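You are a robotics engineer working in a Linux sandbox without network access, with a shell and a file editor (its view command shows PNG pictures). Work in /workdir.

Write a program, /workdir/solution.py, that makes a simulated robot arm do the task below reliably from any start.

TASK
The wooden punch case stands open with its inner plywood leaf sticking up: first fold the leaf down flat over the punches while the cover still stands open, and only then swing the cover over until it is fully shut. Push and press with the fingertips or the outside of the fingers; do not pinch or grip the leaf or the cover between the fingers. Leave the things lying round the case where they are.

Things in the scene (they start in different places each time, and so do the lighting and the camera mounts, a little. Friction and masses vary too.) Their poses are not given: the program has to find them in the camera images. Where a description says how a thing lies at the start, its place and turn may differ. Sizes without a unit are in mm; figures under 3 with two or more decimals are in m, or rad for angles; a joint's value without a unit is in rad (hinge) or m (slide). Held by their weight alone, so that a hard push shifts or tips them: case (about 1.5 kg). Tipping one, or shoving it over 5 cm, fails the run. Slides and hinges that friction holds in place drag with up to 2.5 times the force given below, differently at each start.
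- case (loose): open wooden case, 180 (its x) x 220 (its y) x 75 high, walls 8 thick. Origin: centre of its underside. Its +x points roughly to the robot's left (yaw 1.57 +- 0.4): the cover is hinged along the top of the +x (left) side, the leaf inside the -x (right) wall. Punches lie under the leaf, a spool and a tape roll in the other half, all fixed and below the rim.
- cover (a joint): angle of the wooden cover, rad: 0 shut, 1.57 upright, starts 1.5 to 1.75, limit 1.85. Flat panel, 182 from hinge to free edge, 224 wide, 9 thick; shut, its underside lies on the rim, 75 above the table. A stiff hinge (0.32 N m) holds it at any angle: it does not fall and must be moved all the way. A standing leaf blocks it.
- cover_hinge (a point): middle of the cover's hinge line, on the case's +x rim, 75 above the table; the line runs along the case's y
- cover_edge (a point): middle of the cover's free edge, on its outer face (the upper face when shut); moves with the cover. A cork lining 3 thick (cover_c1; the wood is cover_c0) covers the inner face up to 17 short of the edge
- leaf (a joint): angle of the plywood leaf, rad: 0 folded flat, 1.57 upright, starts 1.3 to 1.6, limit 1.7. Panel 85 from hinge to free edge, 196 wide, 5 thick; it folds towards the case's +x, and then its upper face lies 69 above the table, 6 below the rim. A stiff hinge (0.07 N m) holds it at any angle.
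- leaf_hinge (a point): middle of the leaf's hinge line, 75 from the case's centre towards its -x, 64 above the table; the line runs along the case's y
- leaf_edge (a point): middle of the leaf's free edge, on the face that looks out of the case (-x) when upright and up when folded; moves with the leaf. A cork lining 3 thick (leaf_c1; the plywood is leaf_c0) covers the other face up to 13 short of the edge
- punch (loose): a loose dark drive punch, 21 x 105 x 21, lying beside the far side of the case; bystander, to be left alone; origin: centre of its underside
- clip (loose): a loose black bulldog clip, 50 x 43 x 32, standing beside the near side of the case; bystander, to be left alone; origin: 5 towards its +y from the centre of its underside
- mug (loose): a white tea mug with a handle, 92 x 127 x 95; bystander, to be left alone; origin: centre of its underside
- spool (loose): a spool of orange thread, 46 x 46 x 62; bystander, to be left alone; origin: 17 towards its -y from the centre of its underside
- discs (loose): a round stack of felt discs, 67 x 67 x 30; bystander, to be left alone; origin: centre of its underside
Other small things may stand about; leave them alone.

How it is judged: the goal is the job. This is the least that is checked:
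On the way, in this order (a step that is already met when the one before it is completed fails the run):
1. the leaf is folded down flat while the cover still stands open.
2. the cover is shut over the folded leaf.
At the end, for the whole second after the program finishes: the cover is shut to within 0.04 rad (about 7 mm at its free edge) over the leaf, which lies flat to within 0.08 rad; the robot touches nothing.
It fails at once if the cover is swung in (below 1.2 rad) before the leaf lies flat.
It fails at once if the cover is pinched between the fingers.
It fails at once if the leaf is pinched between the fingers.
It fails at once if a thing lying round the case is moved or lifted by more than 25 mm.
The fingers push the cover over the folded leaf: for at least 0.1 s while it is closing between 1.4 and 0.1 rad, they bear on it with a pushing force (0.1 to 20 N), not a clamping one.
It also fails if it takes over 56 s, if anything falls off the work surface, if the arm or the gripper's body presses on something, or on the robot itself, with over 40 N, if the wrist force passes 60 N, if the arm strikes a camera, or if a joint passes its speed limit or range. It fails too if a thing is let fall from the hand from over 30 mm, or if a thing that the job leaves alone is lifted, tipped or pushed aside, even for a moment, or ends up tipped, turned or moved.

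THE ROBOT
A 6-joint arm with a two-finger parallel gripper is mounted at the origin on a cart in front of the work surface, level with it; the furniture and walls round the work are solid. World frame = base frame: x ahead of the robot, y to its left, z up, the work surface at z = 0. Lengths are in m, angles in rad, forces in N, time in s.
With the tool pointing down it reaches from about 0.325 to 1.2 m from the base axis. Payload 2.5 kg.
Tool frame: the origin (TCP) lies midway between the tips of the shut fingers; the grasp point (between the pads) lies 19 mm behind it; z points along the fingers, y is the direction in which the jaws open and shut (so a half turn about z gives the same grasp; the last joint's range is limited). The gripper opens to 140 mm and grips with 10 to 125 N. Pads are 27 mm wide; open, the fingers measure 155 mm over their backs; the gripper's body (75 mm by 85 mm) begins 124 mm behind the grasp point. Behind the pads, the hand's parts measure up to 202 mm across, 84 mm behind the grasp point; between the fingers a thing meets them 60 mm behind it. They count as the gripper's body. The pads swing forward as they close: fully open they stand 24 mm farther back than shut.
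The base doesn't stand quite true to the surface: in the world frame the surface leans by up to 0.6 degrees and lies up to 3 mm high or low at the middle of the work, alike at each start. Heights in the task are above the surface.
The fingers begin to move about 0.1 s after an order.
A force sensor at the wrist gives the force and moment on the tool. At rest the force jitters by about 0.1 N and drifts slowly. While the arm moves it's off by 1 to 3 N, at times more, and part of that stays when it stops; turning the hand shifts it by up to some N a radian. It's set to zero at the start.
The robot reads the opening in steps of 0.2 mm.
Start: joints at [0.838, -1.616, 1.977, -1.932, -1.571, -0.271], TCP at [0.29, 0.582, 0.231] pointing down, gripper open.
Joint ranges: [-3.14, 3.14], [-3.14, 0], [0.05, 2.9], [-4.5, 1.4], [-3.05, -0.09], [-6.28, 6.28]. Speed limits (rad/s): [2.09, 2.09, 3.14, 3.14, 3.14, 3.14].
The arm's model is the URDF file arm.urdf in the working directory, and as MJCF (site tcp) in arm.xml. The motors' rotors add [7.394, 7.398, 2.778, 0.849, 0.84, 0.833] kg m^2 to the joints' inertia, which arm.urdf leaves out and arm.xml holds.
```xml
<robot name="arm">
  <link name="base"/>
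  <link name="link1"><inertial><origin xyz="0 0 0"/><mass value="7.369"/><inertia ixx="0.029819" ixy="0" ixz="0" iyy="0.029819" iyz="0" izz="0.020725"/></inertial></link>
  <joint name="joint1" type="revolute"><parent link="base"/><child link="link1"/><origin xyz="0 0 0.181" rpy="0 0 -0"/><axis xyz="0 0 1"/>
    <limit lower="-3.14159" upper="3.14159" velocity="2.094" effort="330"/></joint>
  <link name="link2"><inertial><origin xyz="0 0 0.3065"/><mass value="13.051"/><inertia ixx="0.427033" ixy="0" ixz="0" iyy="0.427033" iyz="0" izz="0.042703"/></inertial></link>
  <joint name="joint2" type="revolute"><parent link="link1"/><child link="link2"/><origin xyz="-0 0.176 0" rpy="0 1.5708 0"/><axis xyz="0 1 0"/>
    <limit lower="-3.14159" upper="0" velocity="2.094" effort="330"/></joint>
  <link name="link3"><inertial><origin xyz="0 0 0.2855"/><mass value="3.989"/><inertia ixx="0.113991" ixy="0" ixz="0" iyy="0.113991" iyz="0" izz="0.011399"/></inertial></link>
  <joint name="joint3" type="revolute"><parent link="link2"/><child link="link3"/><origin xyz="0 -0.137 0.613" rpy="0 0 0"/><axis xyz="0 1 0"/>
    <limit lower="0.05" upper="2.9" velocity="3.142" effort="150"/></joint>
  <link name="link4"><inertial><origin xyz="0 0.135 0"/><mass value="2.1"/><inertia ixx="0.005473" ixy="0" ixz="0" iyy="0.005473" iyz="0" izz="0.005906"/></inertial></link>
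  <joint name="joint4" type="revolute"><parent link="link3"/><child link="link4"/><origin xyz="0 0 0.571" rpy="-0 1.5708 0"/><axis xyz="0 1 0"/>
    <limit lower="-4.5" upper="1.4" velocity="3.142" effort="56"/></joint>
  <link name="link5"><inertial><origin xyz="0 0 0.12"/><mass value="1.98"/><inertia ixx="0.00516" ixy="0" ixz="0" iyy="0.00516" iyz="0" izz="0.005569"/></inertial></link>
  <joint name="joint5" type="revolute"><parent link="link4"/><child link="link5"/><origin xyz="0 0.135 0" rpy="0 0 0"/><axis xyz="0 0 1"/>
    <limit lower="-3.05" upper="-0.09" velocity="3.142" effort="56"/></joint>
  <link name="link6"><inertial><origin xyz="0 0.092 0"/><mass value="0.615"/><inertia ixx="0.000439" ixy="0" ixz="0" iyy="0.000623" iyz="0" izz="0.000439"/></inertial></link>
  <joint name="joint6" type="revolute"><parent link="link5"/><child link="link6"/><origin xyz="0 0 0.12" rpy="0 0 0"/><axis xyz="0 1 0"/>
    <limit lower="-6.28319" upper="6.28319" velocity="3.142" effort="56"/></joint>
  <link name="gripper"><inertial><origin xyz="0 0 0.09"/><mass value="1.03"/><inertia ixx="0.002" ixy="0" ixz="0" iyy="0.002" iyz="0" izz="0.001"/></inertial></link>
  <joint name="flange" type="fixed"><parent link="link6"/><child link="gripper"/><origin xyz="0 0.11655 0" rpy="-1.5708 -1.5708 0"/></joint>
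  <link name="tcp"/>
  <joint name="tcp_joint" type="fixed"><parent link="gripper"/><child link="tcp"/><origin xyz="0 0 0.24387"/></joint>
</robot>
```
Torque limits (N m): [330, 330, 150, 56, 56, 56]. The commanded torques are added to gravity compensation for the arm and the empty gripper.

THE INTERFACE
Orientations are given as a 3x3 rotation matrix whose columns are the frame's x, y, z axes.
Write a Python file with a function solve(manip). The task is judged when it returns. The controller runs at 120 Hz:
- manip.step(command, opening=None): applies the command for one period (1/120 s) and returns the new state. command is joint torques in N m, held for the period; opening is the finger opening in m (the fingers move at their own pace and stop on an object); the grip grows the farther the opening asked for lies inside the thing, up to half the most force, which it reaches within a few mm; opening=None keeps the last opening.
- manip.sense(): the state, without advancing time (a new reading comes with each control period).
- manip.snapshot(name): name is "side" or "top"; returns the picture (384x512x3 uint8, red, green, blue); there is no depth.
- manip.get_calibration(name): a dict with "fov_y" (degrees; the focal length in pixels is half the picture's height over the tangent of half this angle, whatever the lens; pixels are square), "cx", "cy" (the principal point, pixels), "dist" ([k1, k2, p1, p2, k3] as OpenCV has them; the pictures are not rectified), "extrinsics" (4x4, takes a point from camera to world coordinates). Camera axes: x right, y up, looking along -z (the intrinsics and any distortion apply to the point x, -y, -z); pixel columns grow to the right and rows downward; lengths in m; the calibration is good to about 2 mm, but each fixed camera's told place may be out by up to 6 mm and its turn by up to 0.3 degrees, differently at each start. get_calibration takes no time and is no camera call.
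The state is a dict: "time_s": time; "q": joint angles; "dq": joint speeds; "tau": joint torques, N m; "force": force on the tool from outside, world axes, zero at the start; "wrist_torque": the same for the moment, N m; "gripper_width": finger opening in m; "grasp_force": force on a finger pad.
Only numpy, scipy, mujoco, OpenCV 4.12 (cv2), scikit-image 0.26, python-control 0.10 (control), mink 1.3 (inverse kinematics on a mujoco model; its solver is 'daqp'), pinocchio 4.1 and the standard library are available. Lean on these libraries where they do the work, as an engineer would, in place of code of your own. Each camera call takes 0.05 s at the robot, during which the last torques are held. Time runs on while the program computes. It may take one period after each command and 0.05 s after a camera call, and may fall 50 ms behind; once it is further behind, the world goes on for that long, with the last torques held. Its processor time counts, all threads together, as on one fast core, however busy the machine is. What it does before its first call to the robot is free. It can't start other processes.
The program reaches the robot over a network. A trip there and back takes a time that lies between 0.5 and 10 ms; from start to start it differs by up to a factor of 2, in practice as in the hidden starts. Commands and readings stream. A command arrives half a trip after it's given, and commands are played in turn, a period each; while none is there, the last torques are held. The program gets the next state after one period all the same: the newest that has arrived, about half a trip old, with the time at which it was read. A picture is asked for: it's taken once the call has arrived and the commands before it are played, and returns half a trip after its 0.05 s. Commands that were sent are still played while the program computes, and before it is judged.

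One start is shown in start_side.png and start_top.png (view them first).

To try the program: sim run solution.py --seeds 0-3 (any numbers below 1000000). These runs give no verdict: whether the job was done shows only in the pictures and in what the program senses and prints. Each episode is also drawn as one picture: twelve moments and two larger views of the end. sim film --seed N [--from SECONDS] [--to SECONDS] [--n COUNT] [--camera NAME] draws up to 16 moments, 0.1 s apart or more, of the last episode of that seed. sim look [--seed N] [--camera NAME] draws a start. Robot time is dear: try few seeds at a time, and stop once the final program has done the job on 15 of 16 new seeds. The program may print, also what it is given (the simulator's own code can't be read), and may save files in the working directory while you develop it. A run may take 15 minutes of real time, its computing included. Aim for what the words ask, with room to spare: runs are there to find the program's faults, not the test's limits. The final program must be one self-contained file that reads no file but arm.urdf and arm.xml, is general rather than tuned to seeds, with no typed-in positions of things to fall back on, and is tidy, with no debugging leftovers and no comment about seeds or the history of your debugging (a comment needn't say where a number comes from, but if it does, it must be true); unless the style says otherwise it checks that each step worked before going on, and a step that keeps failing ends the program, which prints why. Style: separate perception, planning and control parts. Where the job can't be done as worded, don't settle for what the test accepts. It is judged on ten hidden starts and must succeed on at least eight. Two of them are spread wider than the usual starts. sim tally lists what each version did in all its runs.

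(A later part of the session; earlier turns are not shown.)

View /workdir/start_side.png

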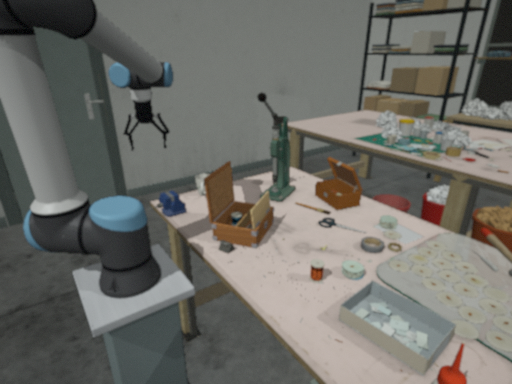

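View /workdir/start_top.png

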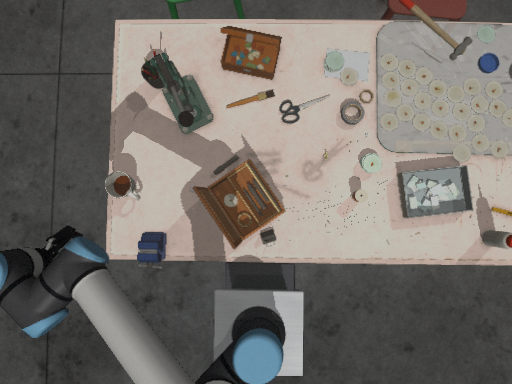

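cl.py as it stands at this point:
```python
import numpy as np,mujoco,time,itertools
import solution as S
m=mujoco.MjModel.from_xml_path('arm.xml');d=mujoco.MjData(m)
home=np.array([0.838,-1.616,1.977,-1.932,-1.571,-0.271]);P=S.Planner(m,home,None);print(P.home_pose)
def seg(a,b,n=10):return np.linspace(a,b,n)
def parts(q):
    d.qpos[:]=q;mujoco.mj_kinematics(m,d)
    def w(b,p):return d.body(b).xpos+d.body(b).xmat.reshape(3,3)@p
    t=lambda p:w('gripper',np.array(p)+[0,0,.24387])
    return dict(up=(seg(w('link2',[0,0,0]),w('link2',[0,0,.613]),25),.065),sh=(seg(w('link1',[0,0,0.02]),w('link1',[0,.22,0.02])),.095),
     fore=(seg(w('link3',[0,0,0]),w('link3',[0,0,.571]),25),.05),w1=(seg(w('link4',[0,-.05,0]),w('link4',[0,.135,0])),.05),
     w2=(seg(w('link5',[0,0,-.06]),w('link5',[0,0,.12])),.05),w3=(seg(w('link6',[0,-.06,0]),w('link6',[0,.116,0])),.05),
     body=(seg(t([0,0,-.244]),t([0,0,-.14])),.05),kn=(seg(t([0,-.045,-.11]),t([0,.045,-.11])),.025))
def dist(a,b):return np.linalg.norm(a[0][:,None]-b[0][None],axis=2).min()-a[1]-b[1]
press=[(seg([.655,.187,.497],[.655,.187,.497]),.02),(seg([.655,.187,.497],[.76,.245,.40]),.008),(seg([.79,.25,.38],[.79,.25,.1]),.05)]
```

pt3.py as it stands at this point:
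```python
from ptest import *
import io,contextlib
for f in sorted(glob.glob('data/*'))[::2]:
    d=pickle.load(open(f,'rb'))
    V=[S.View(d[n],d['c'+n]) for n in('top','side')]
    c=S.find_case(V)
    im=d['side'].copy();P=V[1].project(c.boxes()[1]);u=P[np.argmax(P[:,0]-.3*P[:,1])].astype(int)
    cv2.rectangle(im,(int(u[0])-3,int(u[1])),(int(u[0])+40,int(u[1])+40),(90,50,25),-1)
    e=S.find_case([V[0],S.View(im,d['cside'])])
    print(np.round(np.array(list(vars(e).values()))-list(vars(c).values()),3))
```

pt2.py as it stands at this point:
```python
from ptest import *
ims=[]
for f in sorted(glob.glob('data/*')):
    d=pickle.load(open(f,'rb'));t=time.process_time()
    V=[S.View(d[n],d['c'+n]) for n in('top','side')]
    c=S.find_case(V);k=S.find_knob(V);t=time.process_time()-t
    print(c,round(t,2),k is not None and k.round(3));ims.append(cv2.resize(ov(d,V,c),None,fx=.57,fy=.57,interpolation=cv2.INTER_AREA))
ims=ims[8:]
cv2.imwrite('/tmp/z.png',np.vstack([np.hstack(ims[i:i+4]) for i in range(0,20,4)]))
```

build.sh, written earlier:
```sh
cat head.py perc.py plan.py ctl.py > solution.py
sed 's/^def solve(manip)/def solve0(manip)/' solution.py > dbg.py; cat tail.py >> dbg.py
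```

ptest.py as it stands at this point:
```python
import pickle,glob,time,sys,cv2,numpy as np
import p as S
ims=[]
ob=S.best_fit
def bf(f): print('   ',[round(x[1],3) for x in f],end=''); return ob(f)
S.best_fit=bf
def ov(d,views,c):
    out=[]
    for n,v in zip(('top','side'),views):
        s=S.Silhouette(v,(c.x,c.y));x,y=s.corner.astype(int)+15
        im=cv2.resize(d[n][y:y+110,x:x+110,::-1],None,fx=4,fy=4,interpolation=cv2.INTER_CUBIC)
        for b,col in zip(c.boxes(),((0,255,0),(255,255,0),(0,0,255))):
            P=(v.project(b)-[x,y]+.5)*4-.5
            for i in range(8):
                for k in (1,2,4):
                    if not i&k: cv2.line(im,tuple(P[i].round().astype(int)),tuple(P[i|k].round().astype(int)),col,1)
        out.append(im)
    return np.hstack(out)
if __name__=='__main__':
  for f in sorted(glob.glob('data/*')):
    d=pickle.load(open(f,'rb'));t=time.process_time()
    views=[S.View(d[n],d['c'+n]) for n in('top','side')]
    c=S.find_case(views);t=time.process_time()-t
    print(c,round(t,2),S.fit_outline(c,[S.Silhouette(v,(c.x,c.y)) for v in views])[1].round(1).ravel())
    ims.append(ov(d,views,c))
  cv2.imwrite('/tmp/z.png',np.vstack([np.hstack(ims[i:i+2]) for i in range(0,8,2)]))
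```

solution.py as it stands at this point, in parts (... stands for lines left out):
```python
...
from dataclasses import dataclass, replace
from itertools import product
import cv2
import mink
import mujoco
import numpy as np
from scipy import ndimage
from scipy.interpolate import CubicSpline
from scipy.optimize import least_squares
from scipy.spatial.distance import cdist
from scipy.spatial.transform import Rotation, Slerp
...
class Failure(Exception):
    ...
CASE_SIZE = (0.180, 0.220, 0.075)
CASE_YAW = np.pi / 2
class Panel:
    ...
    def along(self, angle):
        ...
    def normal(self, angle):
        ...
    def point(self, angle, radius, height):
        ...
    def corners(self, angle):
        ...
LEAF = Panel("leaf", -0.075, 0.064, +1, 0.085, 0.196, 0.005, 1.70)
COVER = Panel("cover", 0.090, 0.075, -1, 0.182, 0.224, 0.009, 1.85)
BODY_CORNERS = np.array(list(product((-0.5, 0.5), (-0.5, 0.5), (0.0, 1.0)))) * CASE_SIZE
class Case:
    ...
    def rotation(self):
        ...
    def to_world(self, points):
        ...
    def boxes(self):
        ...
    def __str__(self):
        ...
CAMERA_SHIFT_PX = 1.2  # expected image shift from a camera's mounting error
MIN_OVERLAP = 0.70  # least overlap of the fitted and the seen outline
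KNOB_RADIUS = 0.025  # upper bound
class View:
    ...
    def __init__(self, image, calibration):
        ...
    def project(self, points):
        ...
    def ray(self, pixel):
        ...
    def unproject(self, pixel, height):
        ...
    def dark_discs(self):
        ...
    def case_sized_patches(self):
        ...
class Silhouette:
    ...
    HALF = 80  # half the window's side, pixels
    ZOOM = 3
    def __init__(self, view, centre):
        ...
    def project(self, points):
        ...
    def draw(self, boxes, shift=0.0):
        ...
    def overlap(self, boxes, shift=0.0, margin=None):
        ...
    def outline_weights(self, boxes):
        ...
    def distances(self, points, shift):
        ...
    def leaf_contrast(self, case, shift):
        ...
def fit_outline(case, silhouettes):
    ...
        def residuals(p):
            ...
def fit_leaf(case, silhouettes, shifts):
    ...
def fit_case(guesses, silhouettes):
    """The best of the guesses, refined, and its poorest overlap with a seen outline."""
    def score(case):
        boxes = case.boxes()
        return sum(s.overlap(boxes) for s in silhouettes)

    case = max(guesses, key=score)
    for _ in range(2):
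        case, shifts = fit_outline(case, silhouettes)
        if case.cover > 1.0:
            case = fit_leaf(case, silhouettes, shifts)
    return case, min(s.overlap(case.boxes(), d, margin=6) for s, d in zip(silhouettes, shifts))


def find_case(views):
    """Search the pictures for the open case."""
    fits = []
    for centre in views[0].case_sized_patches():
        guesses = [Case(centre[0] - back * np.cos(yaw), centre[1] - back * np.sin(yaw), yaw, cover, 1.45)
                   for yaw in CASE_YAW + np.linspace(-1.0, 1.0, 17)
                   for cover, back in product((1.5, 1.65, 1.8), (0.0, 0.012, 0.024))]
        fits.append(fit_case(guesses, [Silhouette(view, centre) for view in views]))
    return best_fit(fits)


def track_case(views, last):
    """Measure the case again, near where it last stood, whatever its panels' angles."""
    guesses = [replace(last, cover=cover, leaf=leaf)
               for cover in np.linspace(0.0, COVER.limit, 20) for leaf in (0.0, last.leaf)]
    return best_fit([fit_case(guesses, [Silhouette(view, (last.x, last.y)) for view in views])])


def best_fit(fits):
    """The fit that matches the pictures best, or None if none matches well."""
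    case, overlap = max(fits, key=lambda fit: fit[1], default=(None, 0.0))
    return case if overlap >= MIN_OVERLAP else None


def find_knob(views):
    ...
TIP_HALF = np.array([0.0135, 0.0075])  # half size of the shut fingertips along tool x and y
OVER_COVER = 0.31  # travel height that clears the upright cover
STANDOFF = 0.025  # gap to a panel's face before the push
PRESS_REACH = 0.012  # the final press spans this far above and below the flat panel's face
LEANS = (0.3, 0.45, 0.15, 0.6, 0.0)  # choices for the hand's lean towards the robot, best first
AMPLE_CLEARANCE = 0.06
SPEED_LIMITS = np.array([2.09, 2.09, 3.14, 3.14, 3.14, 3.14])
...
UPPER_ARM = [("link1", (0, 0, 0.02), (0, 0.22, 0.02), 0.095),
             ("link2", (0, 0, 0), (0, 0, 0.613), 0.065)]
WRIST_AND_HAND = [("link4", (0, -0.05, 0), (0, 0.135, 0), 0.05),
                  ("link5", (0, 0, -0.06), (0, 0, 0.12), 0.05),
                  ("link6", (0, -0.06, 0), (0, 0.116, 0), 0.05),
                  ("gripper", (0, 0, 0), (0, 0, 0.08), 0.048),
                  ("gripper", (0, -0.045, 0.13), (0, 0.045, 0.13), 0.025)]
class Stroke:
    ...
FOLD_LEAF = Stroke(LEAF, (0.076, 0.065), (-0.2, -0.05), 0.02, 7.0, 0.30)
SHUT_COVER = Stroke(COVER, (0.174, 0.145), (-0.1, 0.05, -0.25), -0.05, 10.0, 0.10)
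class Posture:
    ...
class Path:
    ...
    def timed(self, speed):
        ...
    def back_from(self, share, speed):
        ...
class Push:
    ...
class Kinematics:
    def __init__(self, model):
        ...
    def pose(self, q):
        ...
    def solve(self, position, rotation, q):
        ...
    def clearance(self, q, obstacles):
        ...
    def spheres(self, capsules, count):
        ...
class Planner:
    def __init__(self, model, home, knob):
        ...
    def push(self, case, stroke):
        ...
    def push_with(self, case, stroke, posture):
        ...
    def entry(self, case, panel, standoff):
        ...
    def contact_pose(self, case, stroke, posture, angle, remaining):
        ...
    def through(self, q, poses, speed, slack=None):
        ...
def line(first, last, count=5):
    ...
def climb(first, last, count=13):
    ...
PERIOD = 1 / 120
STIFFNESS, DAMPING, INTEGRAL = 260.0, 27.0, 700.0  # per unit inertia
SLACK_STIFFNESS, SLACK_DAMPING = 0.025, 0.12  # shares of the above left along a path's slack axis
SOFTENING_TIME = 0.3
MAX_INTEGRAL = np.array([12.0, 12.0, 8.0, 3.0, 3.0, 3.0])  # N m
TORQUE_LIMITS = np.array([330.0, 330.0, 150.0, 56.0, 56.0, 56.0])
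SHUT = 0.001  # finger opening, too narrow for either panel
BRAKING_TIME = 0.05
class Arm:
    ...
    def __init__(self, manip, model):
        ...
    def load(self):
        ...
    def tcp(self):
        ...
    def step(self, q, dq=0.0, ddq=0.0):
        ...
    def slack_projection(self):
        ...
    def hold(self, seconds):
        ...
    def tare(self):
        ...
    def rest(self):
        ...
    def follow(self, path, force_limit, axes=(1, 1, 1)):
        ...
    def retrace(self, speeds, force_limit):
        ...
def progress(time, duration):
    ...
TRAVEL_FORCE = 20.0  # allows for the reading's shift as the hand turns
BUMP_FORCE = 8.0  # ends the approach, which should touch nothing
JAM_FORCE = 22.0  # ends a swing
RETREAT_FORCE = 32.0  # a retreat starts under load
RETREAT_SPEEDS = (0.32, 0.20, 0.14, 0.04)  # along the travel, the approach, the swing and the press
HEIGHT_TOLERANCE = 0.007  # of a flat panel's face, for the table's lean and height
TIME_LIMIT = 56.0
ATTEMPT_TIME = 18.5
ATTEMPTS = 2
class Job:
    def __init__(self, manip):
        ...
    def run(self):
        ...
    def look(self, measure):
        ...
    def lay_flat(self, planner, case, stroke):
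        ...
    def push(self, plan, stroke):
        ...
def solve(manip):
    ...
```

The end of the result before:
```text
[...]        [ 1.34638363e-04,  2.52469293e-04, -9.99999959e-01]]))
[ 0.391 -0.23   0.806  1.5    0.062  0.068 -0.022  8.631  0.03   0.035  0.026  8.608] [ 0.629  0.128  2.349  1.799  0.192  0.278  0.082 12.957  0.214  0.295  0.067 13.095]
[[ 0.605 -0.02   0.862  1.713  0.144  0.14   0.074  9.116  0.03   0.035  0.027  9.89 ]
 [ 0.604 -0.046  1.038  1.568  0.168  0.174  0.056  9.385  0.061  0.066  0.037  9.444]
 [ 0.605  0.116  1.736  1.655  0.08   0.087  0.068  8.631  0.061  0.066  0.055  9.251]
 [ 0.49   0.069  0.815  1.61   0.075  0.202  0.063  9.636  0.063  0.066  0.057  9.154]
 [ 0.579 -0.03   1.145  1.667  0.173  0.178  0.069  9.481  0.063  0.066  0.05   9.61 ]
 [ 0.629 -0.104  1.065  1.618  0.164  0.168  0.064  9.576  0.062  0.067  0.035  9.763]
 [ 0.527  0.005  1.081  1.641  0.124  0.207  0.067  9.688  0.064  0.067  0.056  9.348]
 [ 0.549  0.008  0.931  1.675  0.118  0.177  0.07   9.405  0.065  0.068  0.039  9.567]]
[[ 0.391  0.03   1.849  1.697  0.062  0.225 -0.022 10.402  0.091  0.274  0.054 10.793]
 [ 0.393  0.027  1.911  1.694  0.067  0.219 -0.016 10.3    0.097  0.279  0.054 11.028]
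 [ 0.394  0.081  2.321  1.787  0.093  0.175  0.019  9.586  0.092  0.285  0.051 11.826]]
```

```bash
cd /workdir; cat > c5.py <<'E'
from cl import *
P=S.Planner(m,home,np.array([.655,.187,.497]))
for x in(.39,.42,.44):
  c=S.Case(x,.03,1.85,1.7,1.5)
  cov=(c.to_world(np.array([S.COVER.point(c.cover,a,0.003)+[0,y,0] for a in np.linspace(0,.182,10) for y in np.linspace(-.112,.112,12)])),.006)
  pl=P.push(c,S.FOLD_LEAF)
  for p in [pl.travel,pl.approach,pl.swing]:
    print(x,min((round(dist(v,cov),3),n,round(s,2),p.curve(s).round(2).tolist()) for s in np.linspace(0,1,30) for n,v in parts(p.curve(s)).items()))
E
python c5.py
```

```text
(array([0.28986283, 0.58207977, 0.23129264]), array([[ 4.45553703e-01,  8.95255168e-01,  2.86013072e-04],
       [ 8.95255203e-01, -4.45553724e-01,  8.04706133e-06],
       [ 1.34638363e-04,  2.52469293e-04, -9.99999959e-01]]))
0.39 (np.float64(-0.024), 'sh', np.float64(1.0), [-0.95, -2.18, 2.23, -1.53, -1.22, -2.79])
0.39 (np.float64(-0.024), 'sh', np.float64(0.0), [-0.95, -2.18, 2.23, -1.53, -1.22, -2.79])
0.39 (np.float64(-0.024), 'sh', np.float64(0.0), [-0.95, -2.09, 2.51, -1.9, -1.22, -2.79])
0.42 (np.float64(0.016), 'sh', np.float64(1.0), [-0.88, -2.12, 2.21, -1.59, -1.22, -2.71])
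0.42 (np.float64(0.016), 'sh', np.float64(0.0), [-0.88, -2.12, 2.21, -1.59, -1.22, -2.71])
0.42 (np.float64(0.016), 'sh', np.float64(0.0), [-0.88, -2.01, 2.48, -1.98, -1.22, -2.71])
0.44 (np.float64(0.043), 'sh', np.float64(1.0), [-0.84, -2.08, 2.19, -1.63, -1.21, -2.67])
0.44 (np.float64(0.043), 'sh', np.float64(0.0), [-0.84, -2.08, 2.19, -1.63, -1.21, -2.67])
0.44 (np.float64(0.043), 'sh', np.float64(0.0), [-0.84, -1.97, 2.46, -2.02, -1.21, -2.67])
```

```bash
cd /workdir; python - <<'E'
s=open('perc.py').read()
a=s.index('    """Search the pictures for the open case."""');b=s.index("def track_case")
s=s[:a]+'''    """Search the pictures for the open case, turned either way: a quarter turn can look much alike."""
    fits = []
    for centre in views[0].case_sized_patches():
        silhouettes = [Silhouette(view, centre) for view in views]
        for way in (-1.0, 1.0):
            guesses = [Case(centre[0] - back * np.cos(yaw), centre[1] - back * np.sin(yaw), yaw, cover, 1.45)
                       for yaw in CASE_YAW + np.linspace(0.0, way, 9)
                       for cover, back in product((1.5, 1.65, 1.8), (0.0, 0.012, 0.024))]
            fits.append(fit_case(guesses, silhouettes))
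    return best_fit(fits)


'''+s[b:]
s=s.replace('''    """The best of the guesses, refined, and its poorest overlap with a seen outline."""''','''    """The best of the guesses, refined, and its overlap with each seen outline."""''')
s=s.replace("return case, min(s.overlap(case.boxes(), d, margin=6) for s, d in zip(silhouettes, shifts))","return case, [s.overlap(case.boxes(), d, margin=6) for s, d in zip(silhouettes, shifts)]")
s=s.replace('''    case, overlap = max(fits, key=lambda fit: fit[1], default=(None, 0.0))
    return case if overlap >= MIN_OVERLAP else None
''','''    good = [(case, overlaps) for case, overlaps in fits if min(overlaps) >= MIN_OVERLAP]
    return max(good, key=lambda fit: sum(fit[1]))[0] if good else None
''')
open('perc.py','w').write(s)
E
sed -i 's/round(x\[1\],3) for x in f/round(float(min(x[1])),2) for x in f/' ptest.py
sh build.sh; cp solution.py p.py; python pt3.py; python pt2.py; cat solution.py; awk 'length>120' solution.py
```

```text
    [0.92, 0.92, 0.55, 0.57]    [0.82, 0.83, 0.57, 0.55][-0.     0.001  0.002 -0.027  0.   ]
    [0.9, 0.9, 0.55, 0.52]    [0.86, 0.86, 0.56, 0.57][-0.    -0.001 -0.005 -0.063  0.   ]
    [0.93, 0.93, 0.51, 0.51]    [0.87, 0.87, 0.57, 0.56][ 0.     0.    -0.002 -0.     0.   ]
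    [0.91, 0.91, 0.56, 0.57]    [0.84, 0.84, 0.56, 0.55][ 0.    -0.002 -0.005  0.003  0.   ]
    [0.93, 0.93, 0.55, 0.57]    [0.86, 0.86, 0.57, 0.56][ 0.    -0.    -0.004 -0.002  0.   ]
    [0.93, 0.93, 0.56, 0.55]    [0.87, 0.87, 0.59, 0.59][ 0.    -0.     0.001 -0.     0.05 ]
    [0.91, 0.91, 0.55, 0.53]    [0.78, 0.83, 0.58, 0.58][ 0.    -0.    -0.011 -0.002  0.05 ]
    [0.92, 0.92, 0.52, 0.51]    [0.86, 0.86, 0.56, 0.57][-0.    -0.001 -0.003  0.001  0.   ]
    [0.92, 0.92, 0.55, 0.57]    [0.89, 0.89, 0.57, 0.58][ 0.002 -0.001 -0.003  0.     0.   ]
    [0.55, 0.92, 0.54, 0.51]    [0.8, 0.8, 0.55, 0.56][ 0.     0.001  0.    -0.001  0.   ]
    [0.91, 0.91, 0.55, 0.56]    [0.87, 0.87, 0.56, 0.56][ 0.    -0.001 -0.005 -0.     0.   ]
    [0.92, 0.92, 0.55, 0.57]    [0.87, 0.87, 0.57, 0.57][ 0.     0.    -0.002 -0.011  0.   ]
    [0.92, 0.92, 0.53, 0.49]    [0.8, 0.81, 0.52, 0.49][-0.    -0.002 -0.006  0.004  0.   ]
    [0.92, 0.92, 0.51, 0.58]    [0.88, 0.88, 0.58, 0.58][ 0.001 -0.    -0.001 -0.     0.   ]
    [0.92, 0.92, 0.55, 0.57]case at (0.539, -0.036), yaw 1.85, leaf 1.45, cover 1.58 0.67 [0.655 0.187 0.494]
    [0.92, 0.92, 0.56, 0.55]case at (0.455, 0.044), yaw 1.58, leaf 1.50, cover 1.65 0.63 [0.654 0.185 0.505]
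    [0.9, 0.9, 0.55, 0.52]case at (0.437, -0.033), yaw 1.53, leaf 1.45, cover 1.52 0.66 [0.654 0.181 0.495]
    [0.92, 0.92, 0.54, 0.53]case at (0.552, 0.040), yaw 1.70, leaf 1.55, cover 1.71 0.63 [0.657 0.186 0.495]
    [0.93, 0.93, 0.51, 0.51]case at (0.509, 0.085), yaw 1.42, leaf 1.40, cover 1.65 0.66 [0.65  0.183 0.497]
    [0.91, 0.91, 0.51, 0.57]case at (0.540, -0.039), yaw 1.12, leaf 1.40, cover 1.51 0.68 [0.65  0.183 0.504]
    [0.91, 0.91, 0.56, 0.57]case at (0.503, -0.061), yaw 1.74, leaf 1.50, cover 1.75 0.61 [0.653 0.182 0.503]
    [0.92, 0.7, 0.52, 0.53]case at (0.541, -0.017), yaw 0.85, leaf 1.55, cover 1.57 0.68 [0.65  0.186 0.5  ]
    [0.93, 0.93, 0.55, 0.57]case at (0.437, -0.057), yaw 1.56, leaf 1.55, cover 1.69 0.67 [0.648 0.18  0.5  ]
    [0.94, 0.94, 0.56, 0.55]case at (0.478, 0.028), yaw 1.11, leaf 1.65, cover 1.64 0.62 [0.656 0.192 0.5  ]
    [0.93, 0.93, 0.56, 0.55]case at (0.609, 0.066), yaw 1.31, leaf 1.40, cover 1.65 0.64 [0.655 0.185 0.495]
    [0.92, 0.92, 0.53, 0.52]case at (0.557, -0.053), yaw 1.79, leaf 1.30, cover 1.67 0.69 [0.657 0.188 0.494]
    [0.91, 0.91, 0.55, 0.53]case at (0.487, -0.120), yaw 1.89, leaf 1.25, cover 1.52 0.64 [0.654 0.186 0.492]
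    [0.93, 0.93, 0.54, 0.52]case at (0.497, -0.031), yaw 1.71, leaf 1.45, cover 1.58 0.66 [0.656 0.186 0.499]
    [0.92, 0.92, 0.52, 0.51]case at (0.503, 0.034), yaw 1.46, leaf 1.45, cover 1.67 0.64 [0.649 0.181 0.501]
    [0.93, 0.93, 0.57, 0.6]case at (0.537, 0.011), yaw 1.72, leaf 1.50, cover 1.64 0.65 [0.651 0.178 0.498]
    [0.92, 0.92, 0.55, 0.57]case at (0.479, -0.145), yaw 1.33, leaf 1.30, cover 1.74 0.66 [0.659 0.185 0.502]
    [0.92, 0.92, 0.55, 0.55]case at (0.527, 0.009), yaw 1.07, leaf 1.55, cover 1.67 0.65 [0.648 0.173 0.507]
    [0.55, 0.92, 0.54, 0.51]case at (0.535, 0.078), yaw 2.24, leaf 1.40, cover 1.71 0.64 [0.651 0.183 0.5  ]
    [0.91, 0.91, 0.54, 0.52]case at (0.561, -0.049), yaw 1.15, leaf 1.55, cover 1.64 0.67 [0.656 0.183 0.496]
    [0.91, 0.91, 0.55, 0.56]case at (0.548, -0.106), yaw 1.29, leaf 1.60, cover 1.52 0.64 [0.653 0.181 0.506]
    [0.9, 0.9, 0.58, 0.58]case at (0.594, -0.006), yaw 2.21, leaf 1.55, cover 1.63 0.63 [0.649 0.184 0.504]
    [0.92, 0.92, 0.55, 0.57]case at (0.559, -0.202), yaw 1.63, leaf 1.35, cover 1.64 0.61 [0.657 0.184 0.495]
    [0.94, 0.94, 0.52, 0.52]case at (0.547, -0.054), yaw 1.66, leaf 1.55, cover 1.54 0.64 [0.656 0.184 0.498]
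    [0.92, 0.92, 0.53, 0.49]case at (0.608, 0.013), yaw 1.95, leaf 1.35, cover 1.73 0.64 [0.65  0.18  0.506]
    [0.54, 0.9, 0.54, 0.52]case at (0.483, 0.082), yaw 2.23, leaf 1.55, cover 1.67 0.61 [0.651 0.181 0.506]
    [0.92, 0.92, 0.51, 0.58]case at (0.564, -0.023), yaw 1.11, leaf 1.40, cover 1.74 0.65 [0.657 0.19  0.497]
    [0.93, 0.93, 0.52, 0.56]case at (0.453, 0.064), yaw 1.83, leaf 1.35, cover 1.66 0.66 [0.656 0.18  0.504]
"""Fold the punch case's leaf flat, then swing its cover shut, by pushing with the shut fingertips.

Perception fits a box model of the case to both pictures. Planning turns the fit into fingertip
arcs about the two hinges. Control follows them with computed torque under a wrist-force guard.
"""
from dataclasses import dataclass, replace
from itertools import product

import cv2
import mink
import mujoco
import numpy as np
from scipy import ndimage
from scipy.interpolate import CubicSpline
from scipy.optimize import least_squares
from scipy.spatial.distance import cdist
from scipy.spatial.transform import Rotation, Slerp

cv2.setNumThreads(1)


class Failure(Exception):
    """The job cannot go on; the message says why."""


# ------------------------------------------------------------------ the case

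CASE_SIZE = (0.180, 0.220, 0.075)
CASE_YAW = np.pi / 2


@dataclass(frozen=True)
class Panel:
    """A panel hinged about the case's y axis. Lengths are in the case's frame."""
    name: str
    hinge_x: float
    hinge_z: float
    fold: int  # lying flat, it runs from its hinge towards this sign of x
    length: float
    width: float
    thickness: float
    limit: float

    def along(self, angle):
        """Unit vector from the hinge to the free edge."""
        return np.array([self.fold * np.cos(angle), 0.0, np.sin(angle)])

    def normal(self, angle):
        """Unit vector out of the face that is up when the panel lies flat."""
        return np.array([-self.fold * np.sin(angle), 0.0, np.cos(angle)])

    def point(self, angle, radius, height):
        hinge = np.array([self.hinge_x, 0.0, self.hinge_z])
        return hinge + radius * self.along(angle) + height * self.normal(angle)

    def corners(self, angle):
        grid = product((0.0, self.length), (0.0, self.thickness), (-self.width / 2, self.width / 2))
        axes = [self.along(angle), self.normal(angle), [0.0, 1.0, 0.0]]
        return np.array(list(grid)) @ axes + [self.hinge_x, 0.0, self.hinge_z]


LEAF = Panel("leaf", -0.075, 0.064, +1, 0.085, 0.196, 0.005, 1.70)
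COVER = Panel("cover", 0.090, 0.075, -1, 0.182, 0.224, 0.009, 1.85)
BODY_CORNERS = np.array(list(product((-0.5, 0.5), (-0.5, 0.5), (0.0, 1.0)))) * CASE_SIZE


@dataclass(frozen=True)
class Case:
    """Where the case stands and how far its panels are open."""
    x: float
    y: float
    yaw: float
    cover: float
    leaf: float

    @property
    def rotation(self):
        c, s = np.cos(self.yaw), np.sin(self.yaw)
        return np.array([[c, -s, 0.0], [s, c, 0.0], [0.0, 0.0, 1.0]])

    def to_world(self, points):
        return points @ self.rotation.T + [self.x, self.y, 0.0]

    def boxes(self):
        """World corners (3 x 8 x 3) of the body, the cover and the leaf."""
        return self.to_world(np.array([BODY_CORNERS, COVER.corners(self.cover), LEAF.corners(self.leaf)]))

    def __str__(self):
        return (f"case at ({self.x:.3f}, {self.y:.3f}), yaw {self.yaw:.2f}, "
                f"leaf {self.leaf:.2f}, cover {self.cover:.2f}")


# ---------------------------------------------------------------- perception

CAMERA_SHIFT_PX = 1.2  # expected image shift from a camera's mounting error
MIN_OVERLAP = 0.70  # least overlap of the fitted and the seen outline
KNOB_RADIUS = 0.025  # upper bound


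class View:
    """One calibrated picture and the wood-coloured patches in it."""

    def __init__(self, image, calibration):
        focal = image.shape[0] / 2 / np.tan(np.radians(calibration["fov_y"]) / 2)
        self.matrix = np.array([[focal, 0, calibration["cx"]], [0, focal, calibration["cy"]], [0, 0, 1]])
        self.dist = np.asarray(calibration["dist"], float)
        pose = np.asarray(calibration["extrinsics"], float)
        self.origin, self.axes = pose[:3, 3], pose[:3, :3] * [1, -1, -1]

        self.grey = cv2.cvtColor(image, cv2.COLOR_RGB2GRAY)
        hsv = cv2.cvtColor(image.astype(np.float32) / 255, cv2.COLOR_RGB2HSV)
        self.hue = hsv[..., 0]
        warm = (self.hue > 8) & (self.hue < 62) & (hsv[..., 2] > 0.06)
        self.warmth = hsv[..., 1] * warm

    def project(self, points):
        local = (points.reshape(-1, 3) - self.origin) @ self.axes
        pixels = cv2.projectPoints(local, np.zeros(3), np.zeros(3), self.matrix, self.dist)[0]
        return pixels.reshape(*points.shape[:-1], 2)

    def ray(self, pixel):
        normalised = cv2.undistortPoints(np.array([[pixel]], float), self.matrix, self.dist).ravel()
        ray = self.axes @ [*normalised, 1.0]
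        return ray / np.linalg.norm(ray)

    def unproject(self, pixel, height):
        """The point at the given height that is seen at a pixel."""
        ray = self.ray(pixel)
        return self.origin + ray * (height - self.origin[2]) / ray[2]

    def dark_discs(self):
        """Ray, angular radius and grey level of each dark round spot."""
        params = cv2.SimpleBlobDetector_Params()
        params.minThreshold, params.maxThreshold, params.thresholdStep = 10, 110, 4
        params.minArea, params.maxArea, params.minDistBetweenBlobs = 20, 400, 4
        params.minInertiaRatio, params.minConvexity = 0.5, 0.85
        grey = cv2.GaussianBlur(self.grey, (0, 0), 0.8)
        return [(self.ray(spot.pt), spot.size / 2 / self.matrix[0, 0], cv2.getRectSubPix(grey, (3, 3), spot.pt).mean())
                for spot in cv2.SimpleBlobDetector_create(params).detect(grey)]

    def case_sized_patches(self):
        """Centres, in the world, of the wood-coloured patches big enough to be the case."""
        height = CASE_SIZE[2]
        footprint = CASE_SIZE[0] * CASE_SIZE[1] * (self.matrix[0, 0] / (self.origin[2] - height)) ** 2
        centres = []
        for level in (0.33, 0.42, 0.25):
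            mask = cv2.morphologyEx((self.warmth > level).astype(np.uint8), cv2.MORPH_CLOSE, np.ones((3, 3)))
            for contour in cv2.findContours(mask, cv2.RETR_EXTERNAL, cv2.CHAIN_APPROX_SIMPLE)[0]:
                m = cv2.moments(contour)
                if 0.6 < m["m00"] / footprint < 2.5:
                    centre = self.unproject((m["m10"] / m["m00"], m["m01"] / m["m00"]), height)
                    if all(np.linalg.norm(centre - other) > 0.03 for other in centres):
                        centres.append(centre)
        return centres


class Silhouette:
    """The wood-coloured outline round a place in one view, with its signed distance field."""
    HALF = 80  # half the window's side, pixels
    ZOOM = 3

    def __init__(self, view, centre):
        self.view = view
        middle = np.round(view.project(np.array([centre[0], centre[1], CASE_SIZE[2] / 2])))
        self.corner = middle - self.HALF
        self.size = (2 * self.HALF + 1,) * 2
        warmth, self.hue = (cv2.getRectSubPix(np.ascontiguousarray(a), self.size, tuple(middle))
                            for a in (view.warmth, view.hue))
        split = cv2.threshold((warmth * 255).astype(np.uint8), 0, 255, cv2.THRESH_OTSU)[0] / 255
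        ground, wood = np.percentile(warmth[warmth <= split], 70), np.median(warmth[warmth > split])
        ground = max(ground, 0.25 * wood)  # an overexposed table shows its tint only in the shadows
        level = ground + 0.35 * (wood - ground)
        self.wood = warmth > level

        fine = (cv2.resize(warmth, None, fx=self.ZOOM, fy=self.ZOOM) > level).astype(np.uint8)
        contours = cv2.findContours(fine, cv2.RETR_EXTERNAL, cv2.CHAIN_APPROX_SIMPLE)[0]
        solid = np.zeros_like(fine)
        if contours:
            spot = (self.HALF * self.ZOOM,) * 2
            large = sorted(contours, key=cv2.contourArea)[-3:]
            cv2.drawContours(solid, [max(large, key=lambda c: cv2.pointPolygonTest(c, spot, True))], 0, 1, cv2.FILLED)
        outside, inside = (cv2.distanceTransform(m, cv2.DIST_L2, 5) for m in (1 - solid, solid))
        self.distance = (outside - inside) / self.ZOOM
        self.mask = solid[self.ZOOM // 2::self.ZOOM, self.ZOOM // 2::self.ZOOM] > 0

    def project(self, points):
        return (self.view.project(points) - self.corner).astype(np.float32)

    def draw(self, boxes, shift=0.0):
        """Mask of the pixels that the boxes cover."""
        canvas = np.zeros(self.size, np.uint8)
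        for corners in self.project(boxes) + shift:
            cv2.fillConvexPoly(canvas, cv2.convexHull(np.round(corners * 16).astype(np.int32)), 1, shift=4)
        return canvas > 0

    def overlap(self, boxes, shift=0.0, margin=None):
        """Intersection over union; with a margin, wood farther than that from the boxes is ignored."""
        drawn, seen = self.draw(boxes, shift), self.mask
        if margin:
            seen = seen & ndimage.maximum_filter(drawn, 2 * margin + 1)
        return np.count_nonzero(drawn & seen) / max(np.count_nonzero(drawn | seen), 1)

    def outline_weights(self, boxes):
        """Points along the model's outline, as weights on the boxes' corners."""
        pixels = self.project(boxes)
        hulls = [cv2.convexHull(p, returnPoints=False).ravel() for p in pixels]
        rows = []
        for box, hull in enumerate(hulls):
            others = [pixels[k][hulls[k]] for k in range(len(hulls)) if k != box]
            for i, j in zip(hull, np.roll(hull, -1)):
                a, b = pixels[box, i], pixels[box, j]
                count = int(np.linalg.norm(b - a) / 2.5)
                for t in (np.arange(count) + 0.5) / max(count, 1):
                    spot = tuple(map(float, a + t * (b - a)))
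                    if all(cv2.pointPolygonTest(other, spot, False) < 0 for other in others):
                        row = np.zeros(boxes.shape[:2])
                        row[box, i], row[box, j] = 1 - t, t
                        rows.append(row.ravel())
        return np.array(rows)

    def distances(self, points, shift):
        pixels = (self.view.project(points) - self.corner + shift + 0.5) * self.ZOOM - 0.5
        return ndimage.map_coordinates(self.distance, pixels[:, ::-1].T, output=float, order=1, mode="nearest")

    def leaf_contrast(self, case, shift):
        """How much yellower the leaf's place is than the rest of the case (a between-class variance)."""
        body, cover, leaf = case.boxes()
        on_leaf = self.draw(leaf[None], shift) & self.wood
        rest = self.draw(np.array([body, cover]), shift) & self.wood & ~on_leaf
        n, m = np.count_nonzero(on_leaf), np.count_nonzero(rest)
        if n == 0 or m == 0:
            return 0.0
        return n * m / (n + m) * max(self.hue[on_leaf].mean() - self.hue[rest].mean(), 0.0) ** 2


def fit_outline(case, silhouettes):
    """Refine the case's pose and the cover's angle, with an image shift for each camera."""
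< truncated lines 280-434 >
...l):
        self.configuration = mink.Configuration(model)
        self.task = mink.FrameTask("tcp", "site", position_cost=1.0, orientation_cost=0.3)
        self.limits = [mink.ConfigurationLimit(model)]

    def pose(self, q):
        self.configuration.update(q)
        frame = self.configuration.get_transform_frame_to_world("tcp", "site")
        return frame.translation().copy(), frame.rotation().as_matrix()

    def solve(self, position, rotation, q):
        self.configuration.update(q)
        self.task.set_target(mink.SE3.from_rotation_and_translation(mink.SO3.from_matrix(rotation), position))
        for _ in range(12):
            if np.linalg.norm(self.task.compute_error(self.configuration)) < 2e-5:
                return self.configuration.q.copy()
            step = mink.solve_ik(self.configuration, [self.task], 1.0, "daqp", 1e-8, limits=self.limits)
            self.configuration.integrate_inplace(step, 1.0)
        raise Failure(f"the arm cannot reach {np.round(position, 3)}")

    def clearance(self, q, obstacles):
        """Least gap from the wrist and hand to the upper arm and to the obstacles (rows of x, y, z, radius)."""
        self.configuration.update(q)
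        hand, hand_radii = self.spheres(WRIST_AND_HAND, 6)
        arm, arm_radii = self.spheres(UPPER_ARM, 16)
        radii = np.r_[arm_radii, obstacles[:, 3]]
        return (cdist(hand, np.vstack([arm, obstacles[:, :3]])) - hand_radii[:, None] - radii).min()

    def spheres(self, capsules, count):
        centres = []
        for name, first, last, _ in capsules:
            body = self.configuration.data.body(name)
            centres.append(body.xpos + np.linspace(first, last, count) @ body.xmat.reshape(3, 3).T)
        return np.vstack(centres), np.repeat([capsule[3] for capsule in capsules], count)


class Planner:
    def __init__(self, model, home, knob):
        self.kinematics = Kinematics(model)
        self.home = home
        self.obstacles = np.array([] if knob is None else [[*knob, KNOB_RADIUS]]).reshape(-1, 4)
        self.home_pose = self.kinematics.pose(home)

    def push(self, case, stroke):
        """The plainest push with ample clearance, or failing that the one with the most."""
        best = None
        for pitch, lean in product(stroke.pitches, LEANS):
            try:
                push = self.push_with(case, stroke, Posture(pitch, lean))
            except Failure:
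                continue
            if push.clearance >= AMPLE_CLEARANCE:
                return push
            if best is None or push.clearance > best.clearance + 0.002:
                best = push
        if best is None or best.clearance < 0.0:
            raise Failure(f"there is no clear way to push the {stroke.panel.name}")
        return best

    def push_with(self, case, stroke, posture):
        """From home to behind the panel, round its hinge, and down on to its stop."""
        panel = stroke.panel
        start = max(getattr(case, panel.name), 1.5) + STANDOFF / stroke.radii[0]
        end = np.arcsin(PRESS_REACH / stroke.radii[1])
        arc = [self.contact_pose(case, stroke, posture, a, a / start) for a in np.linspace(start, end, 14)]
        flat, rotation = self.contact_pose(case, stroke, posture, 0.0, 0.0)
        entry = (self.entry(case, panel, arc[0][0]), arc[0][1])
        hinge = case.rotation[:, 1]  # any drag along it would only slew the case

        travel = self.through(self.home, climb(self.home_pose, entry), 0.30)
        approach = self.through(travel.curve(1.0), line(entry, arc[0]), 0.11)
        swing = self.through(approach.curve(1.0), arc, 0.055, hinge)
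        press = self.through(swing.curve(1.0), line(arc[-1], (flat - [0, 0, PRESS_REACH], rotation)), 0.010, hinge)
        clearance = min(self.kinematics.clearance(q, self.obstacles)
                        for path in (travel, approach, swing) for q in path.curve(path.curve.x))
        return Push(travel, approach, swing, press, flat[2], clearance)

    def entry(self, case, panel, standoff):
        """Where the travel ends: above the leaf, or level with the cover's back on the side of home."""
        if panel is LEAF:
            return np.array([*standoff[:2], OVER_COVER])
        homewards = (self.home_pose[0] - standoff) * [1, 1, 0]
        return standoff + 0.05 * homewards / np.linalg.norm(homewards) + 0.01 * case.rotation[:, 0]

    def contact_pose(self, case, stroke, posture, angle, remaining):
        """Tool pose with the fingertips' leading edge on the panel and the jaws along its hinge."""
        panel = stroke.panel
        radius = stroke.radii[1] + (stroke.radii[0] - stroke.radii[1]) * remaining ** 3
        pitch = stroke.end_pitch + (posture.pitch - stroke.end_pitch) * remaining
        down = np.diag([-1.0, 1.0, -1.0])
        if case.rotation[:, 1] @ self.home_pose[1][:, 1] < 0:
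            down = np.diag([1.0, -1.0, -1.0])
        tool = Rotation.from_euler("xy", [-posture.lean, pitch]).as_matrix() @ down
        facing = tool.T @ panel.normal(angle)
        corner_lead = TIP_HALF[1] * abs(facing[1])
        tcp = panel.point(angle, radius, panel.thickness + corner_lead) + np.sign(facing[0]) * TIP_HALF[0] * tool[:, 0]
        return case.to_world(tcp), case.rotation @ tool

    def through(self, q, poses, speed, slack=None):
        """The joint path from q through the poses."""
        joints = [q]
        for position, rotation in poses[1:]:
            joints.append(self.kinematics.solve(position, rotation, joints[-1]))
        run = np.r_[0.0, np.cumsum(np.linalg.norm(np.diff([p for p, _ in poses], axis=0), axis=1))]
        return Path(CubicSpline(run / run[-1], joints), run[-1], 0.0, slack).timed(speed)


def line(first, last, count=5):
    """Evenly spaced poses from one to another."""
    shares = np.linspace(0, 1, count)
    rotations = Slerp([0, 1], Rotation.from_matrix([first[1], last[1]]))(shares).as_matrix()
    return [(first[0] + s * (last[0] - first[0]), r) for s, r in zip(shares, rotations)]


def climb(first, last, count=13):
    """Like a line, but at its final height from half way on."""
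    poses = line(first, last, count)
    for share, (position, _) in zip(np.linspace(0, 1, count), poses):
        position[2] = last[0][2] + (first[0][2] - last[0][2]) * max(1 - 2 * share, 0.0) ** 2
    return poses


# ------------------------------------------------------------------- control

PERIOD = 1 / 120
STIFFNESS, DAMPING, INTEGRAL = 260.0, 27.0, 700.0  # per unit inertia
SLACK_STIFFNESS, SLACK_DAMPING = 0.025, 0.12  # shares of the above left along a path's slack axis
SOFTENING_TIME = 0.3
MAX_INTEGRAL = np.array([12.0, 12.0, 8.0, 3.0, 3.0, 3.0])  # N m
TORQUE_LIMITS = np.array([330.0, 330.0, 150.0, 56.0, 56.0, 56.0])
SHUT = 0.001  # finger opening, too narrow for either panel
BRAKING_TIME = 0.05


class Arm:
    """Computed-torque tracking that can give way along one axis, with a filtered wrist force."""

    def __init__(self, manip, model):
        self.manip, self.model, self.data = manip, model, mujoco.MjData(model)
        self.model.opt.gravity[:] = 0.0  # the robot adds gravity compensation itself
        self.inertia = np.zeros((6, 6))
        self.state = manip.sense()
        self.target = np.array(self.state["q"])
        self.integral = np.zeros(6)
        self.force = np.zeros(3)
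        self.force_zero = np.zeros(3)
        self.slack_axis, self.soft, self.softness = np.array([1.0, 0.0, 0.0]), False, 0.0
        self.trail = []  # paths followed since home, and how far

    @property
    def load(self):
        """The force on the tool since the last tare."""
        return self.force - self.force_zero

    @property
    def tcp(self):
        return self.data.site("tcp").xpos.copy()

    def step(self, q, dq=0.0, ddq=0.0):
        self.target = q
        self.data.qpos[:], self.data.qvel[:] = self.state["q"], self.state["dq"]
        mujoco.mj_forward(self.model, self.data)
        mujoco.mj_fullM(self.model, self.data, self.inertia)
        self.softness += np.clip(self.soft - self.softness, -PERIOD / SOFTENING_TIME, PERIOD / SOFTENING_TIME)
        slack, firm = self.slack_projection(), np.eye(6)
        error, rate_error = q - self.data.qpos, dq - self.data.qvel
        wanted = (ddq + STIFFNESS * (firm - (1 - SLACK_STIFFNESS) * slack) @ error
                  + DAMPING * (firm - (1 - SLACK_DAMPING) * slack) @ rate_error)
        self.integral = (firm - slack.T) @ (self.integral + INTEGRAL * PERIOD * self.inertia @ error)
        self.integral = np.clip(self.integral, -MAX_INTEGRAL, MAX_INTEGRAL)
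        torque = self.inertia @ wanted + self.data.qfrc_bias + self.integral
        self.state = self.manip.step(np.clip(torque, -TORQUE_LIMITS, TORQUE_LIMITS), SHUT)
        self.force += 0.35 * (self.state["force"] - self.force)

    def slack_projection(self):
        """Inertia-weighted projection of a joint motion on to the hand's translation along the slack axis."""
        jacobian = np.zeros((6, 6))
        mujoco.mj_jacSite(self.model, self.data, jacobian[:3], jacobian[3:], self.model.site("tcp").id)
        motion = np.linalg.solve(jacobian, np.r_[self.slack_axis, 0.0, 0.0, 0.0])
        momentum = self.inertia @ motion
        return self.softness * np.outer(motion, momentum) / (motion @ momentum)

    def hold(self, seconds):
        for _ in range(round(seconds / PERIOD)):
            self.step(self.target)

    def tare(self):
        self.hold(0.15)
        self.force_zero = self.force.copy()

    def rest(self):
        """Settle and drop the torques, so that the arm stays put while no commands come."""
        self.hold(0.3)
        self.integral[:] = 0.0
        for _ in range(3):
            self.state = self.manip.step(np.zeros(6))

    def follow(self, path, force_limit, axes=(1, 1, 1)):
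        """Track a path. Brakes and returns False if the load along the given axes passes the limit."""
        clock, rate, stopped = 0.0, 1.0, False
        span = path.end - path.start
        self.soft = path.slack is not None
        if self.soft:
            self.slack_axis = path.slack
        while clock < path.duration and rate > 0.0:
            stopped = stopped or np.linalg.norm(self.load * axes) > force_limit
            if stopped:
                rate = max(rate - PERIOD / BRAKING_TIME, 0.0)
            clock = min(clock + rate * PERIOD, path.duration)
            s, ds, dds = progress(clock, path.duration)
            s, ds, dds = path.start + span * s, span * ds * rate, span * dds * rate ** 2
            slope = path.curve(s, 1)
            self.step(path.curve(s), slope * ds, slope * dds + path.curve(s, 2) * ds ** 2)
        self.trail.append((path, s))
        return not stopped

    def retrace(self, speeds, force_limit):
        """Go back the way the arm came. Returns False if it ran into something."""
        trail, self.trail = self.trail, []
        clear = all(self.follow(path.back_from(share, speed), force_limit)
                    for (path, share), speed in reversed(list(zip(trail, speeds))))
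        self.trail = []
        return clear


def progress(time, duration):
    """Share of a path done, with its two derivatives: an even pace between sine-shaped ramps."""
    ramp = min(0.7, duration / 2)
    pace = 1 / (duration - ramp)
    t = min(time, duration - time)
    if t < ramp:
        phase = np.pi * t / ramp
        s, ds, dds = (t - ramp / np.pi * np.sin(phase)) / 2, (1 - np.cos(phase)) / 2, np.pi / ramp * np.sin(phase) / 2
    else:
        s, ds, dds = t - ramp / 2, 1.0, 0.0
    if time <= duration / 2:
        return pace * s, pace * ds, pace * dds
    return 1 - pace * s, pace * ds, -pace * dds


# ------------------------------------------------------------------- the job

TRAVEL_FORCE = 20.0  # allows for the reading's shift as the hand turns
BUMP_FORCE = 8.0  # ends the approach, which should touch nothing
JAM_FORCE = 22.0  # ends a swing
RETREAT_FORCE = 32.0  # a retreat starts under load
RETREAT_SPEEDS = (0.32, 0.20, 0.14, 0.04)  # along the travel, the approach, the swing and the press
HEIGHT_TOLERANCE = 0.007  # of a flat panel's face, for the table's lean and height
TIME_LIMIT = 56.0
ATTEMPT_TIME = 18.5
ATTEMPTS = 2


class Job:
    def __init__(self, manip):
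        self.manip = manip
        self.model = mujoco.MjModel.from_xml_path("arm.xml")
        self.arm = Arm(manip, self.model)

    def run(self):
        case, views = self.look(find_case)
        knob = find_knob(views)
        print(f"found the {case}; lever knob {'not seen' if knob is None else np.round(knob, 3)}")
        planner = Planner(self.model, self.arm.target, knob)
        for stroke in (FOLD_LEAF, SHUT_COVER):
            case = self.lay_flat(planner, case, stroke)
        print("the leaf is folded and the cover is shut")

    def look(self, measure):
        for _ in range(3):
            self.arm.rest()
            views = [View(self.manip.snapshot(name), self.manip.get_calibration(name)) for name in ("top", "side")]
            case = measure(views)
            if case is not None:
                return case, views
        raise Failure("nothing in the pictures matches the case")

    def lay_flat(self, planner, case, stroke):
        """Push a panel down until both touch and sight say that it lies flat."""
        name = stroke.panel.name
        for _ in range(ATTEMPTS):
            if self.arm.state["time_s"] > TIME_LIMIT - ATTEMPT_TIME:
                raise Failure(f"no time is left to push the {name}")
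            fault = self.push(planner.push(case, stroke), stroke)
            if not self.arm.retrace(RETREAT_SPEEDS, RETREAT_FORCE):
                raise Failure("the hand ran into something on its way back")
            case, _ = self.look(lambda views: track_case(views, case))
            if fault is None and getattr(case, name) > stroke.flat_within:
                fault = "it does not look flat"
            print(f"pushed the {name}: {fault or 'flat'}; {case}")
            if fault is None:
                return case
        raise Failure(f"the {name} would not go flat: {fault}")

    def push(self, plan, stroke):
        """Carry out one push. Returns what went wrong, or None."""
        arm = self.arm
        for path, limit in ((plan.travel, TRAVEL_FORCE), (plan.approach, BUMP_FORCE)):
            arm.tare()
            if not arm.follow(path, limit):
                return "the hand met something on its way there"
        arm.tare()
        if not arm.follow(plan.swing, JAM_FORCE):
            return "it jammed"
        if arm.follow(plan.press, stroke.press_force, axes=(0, 0, 1)):
            return "the fingers felt no stop"
        above = arm.tcp[2] - plan.flat_height
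        if abs(above) > HEIGHT_TOLERANCE:
            return f"it stopped {1000 * above:+.0f} mm from flat"
        return None


def solve(manip):
    job = Job(manip)
    try:
        job.run()
    except Failure as failure:
        print(f"stopped: {failure}")
    job.arm.rest()
```

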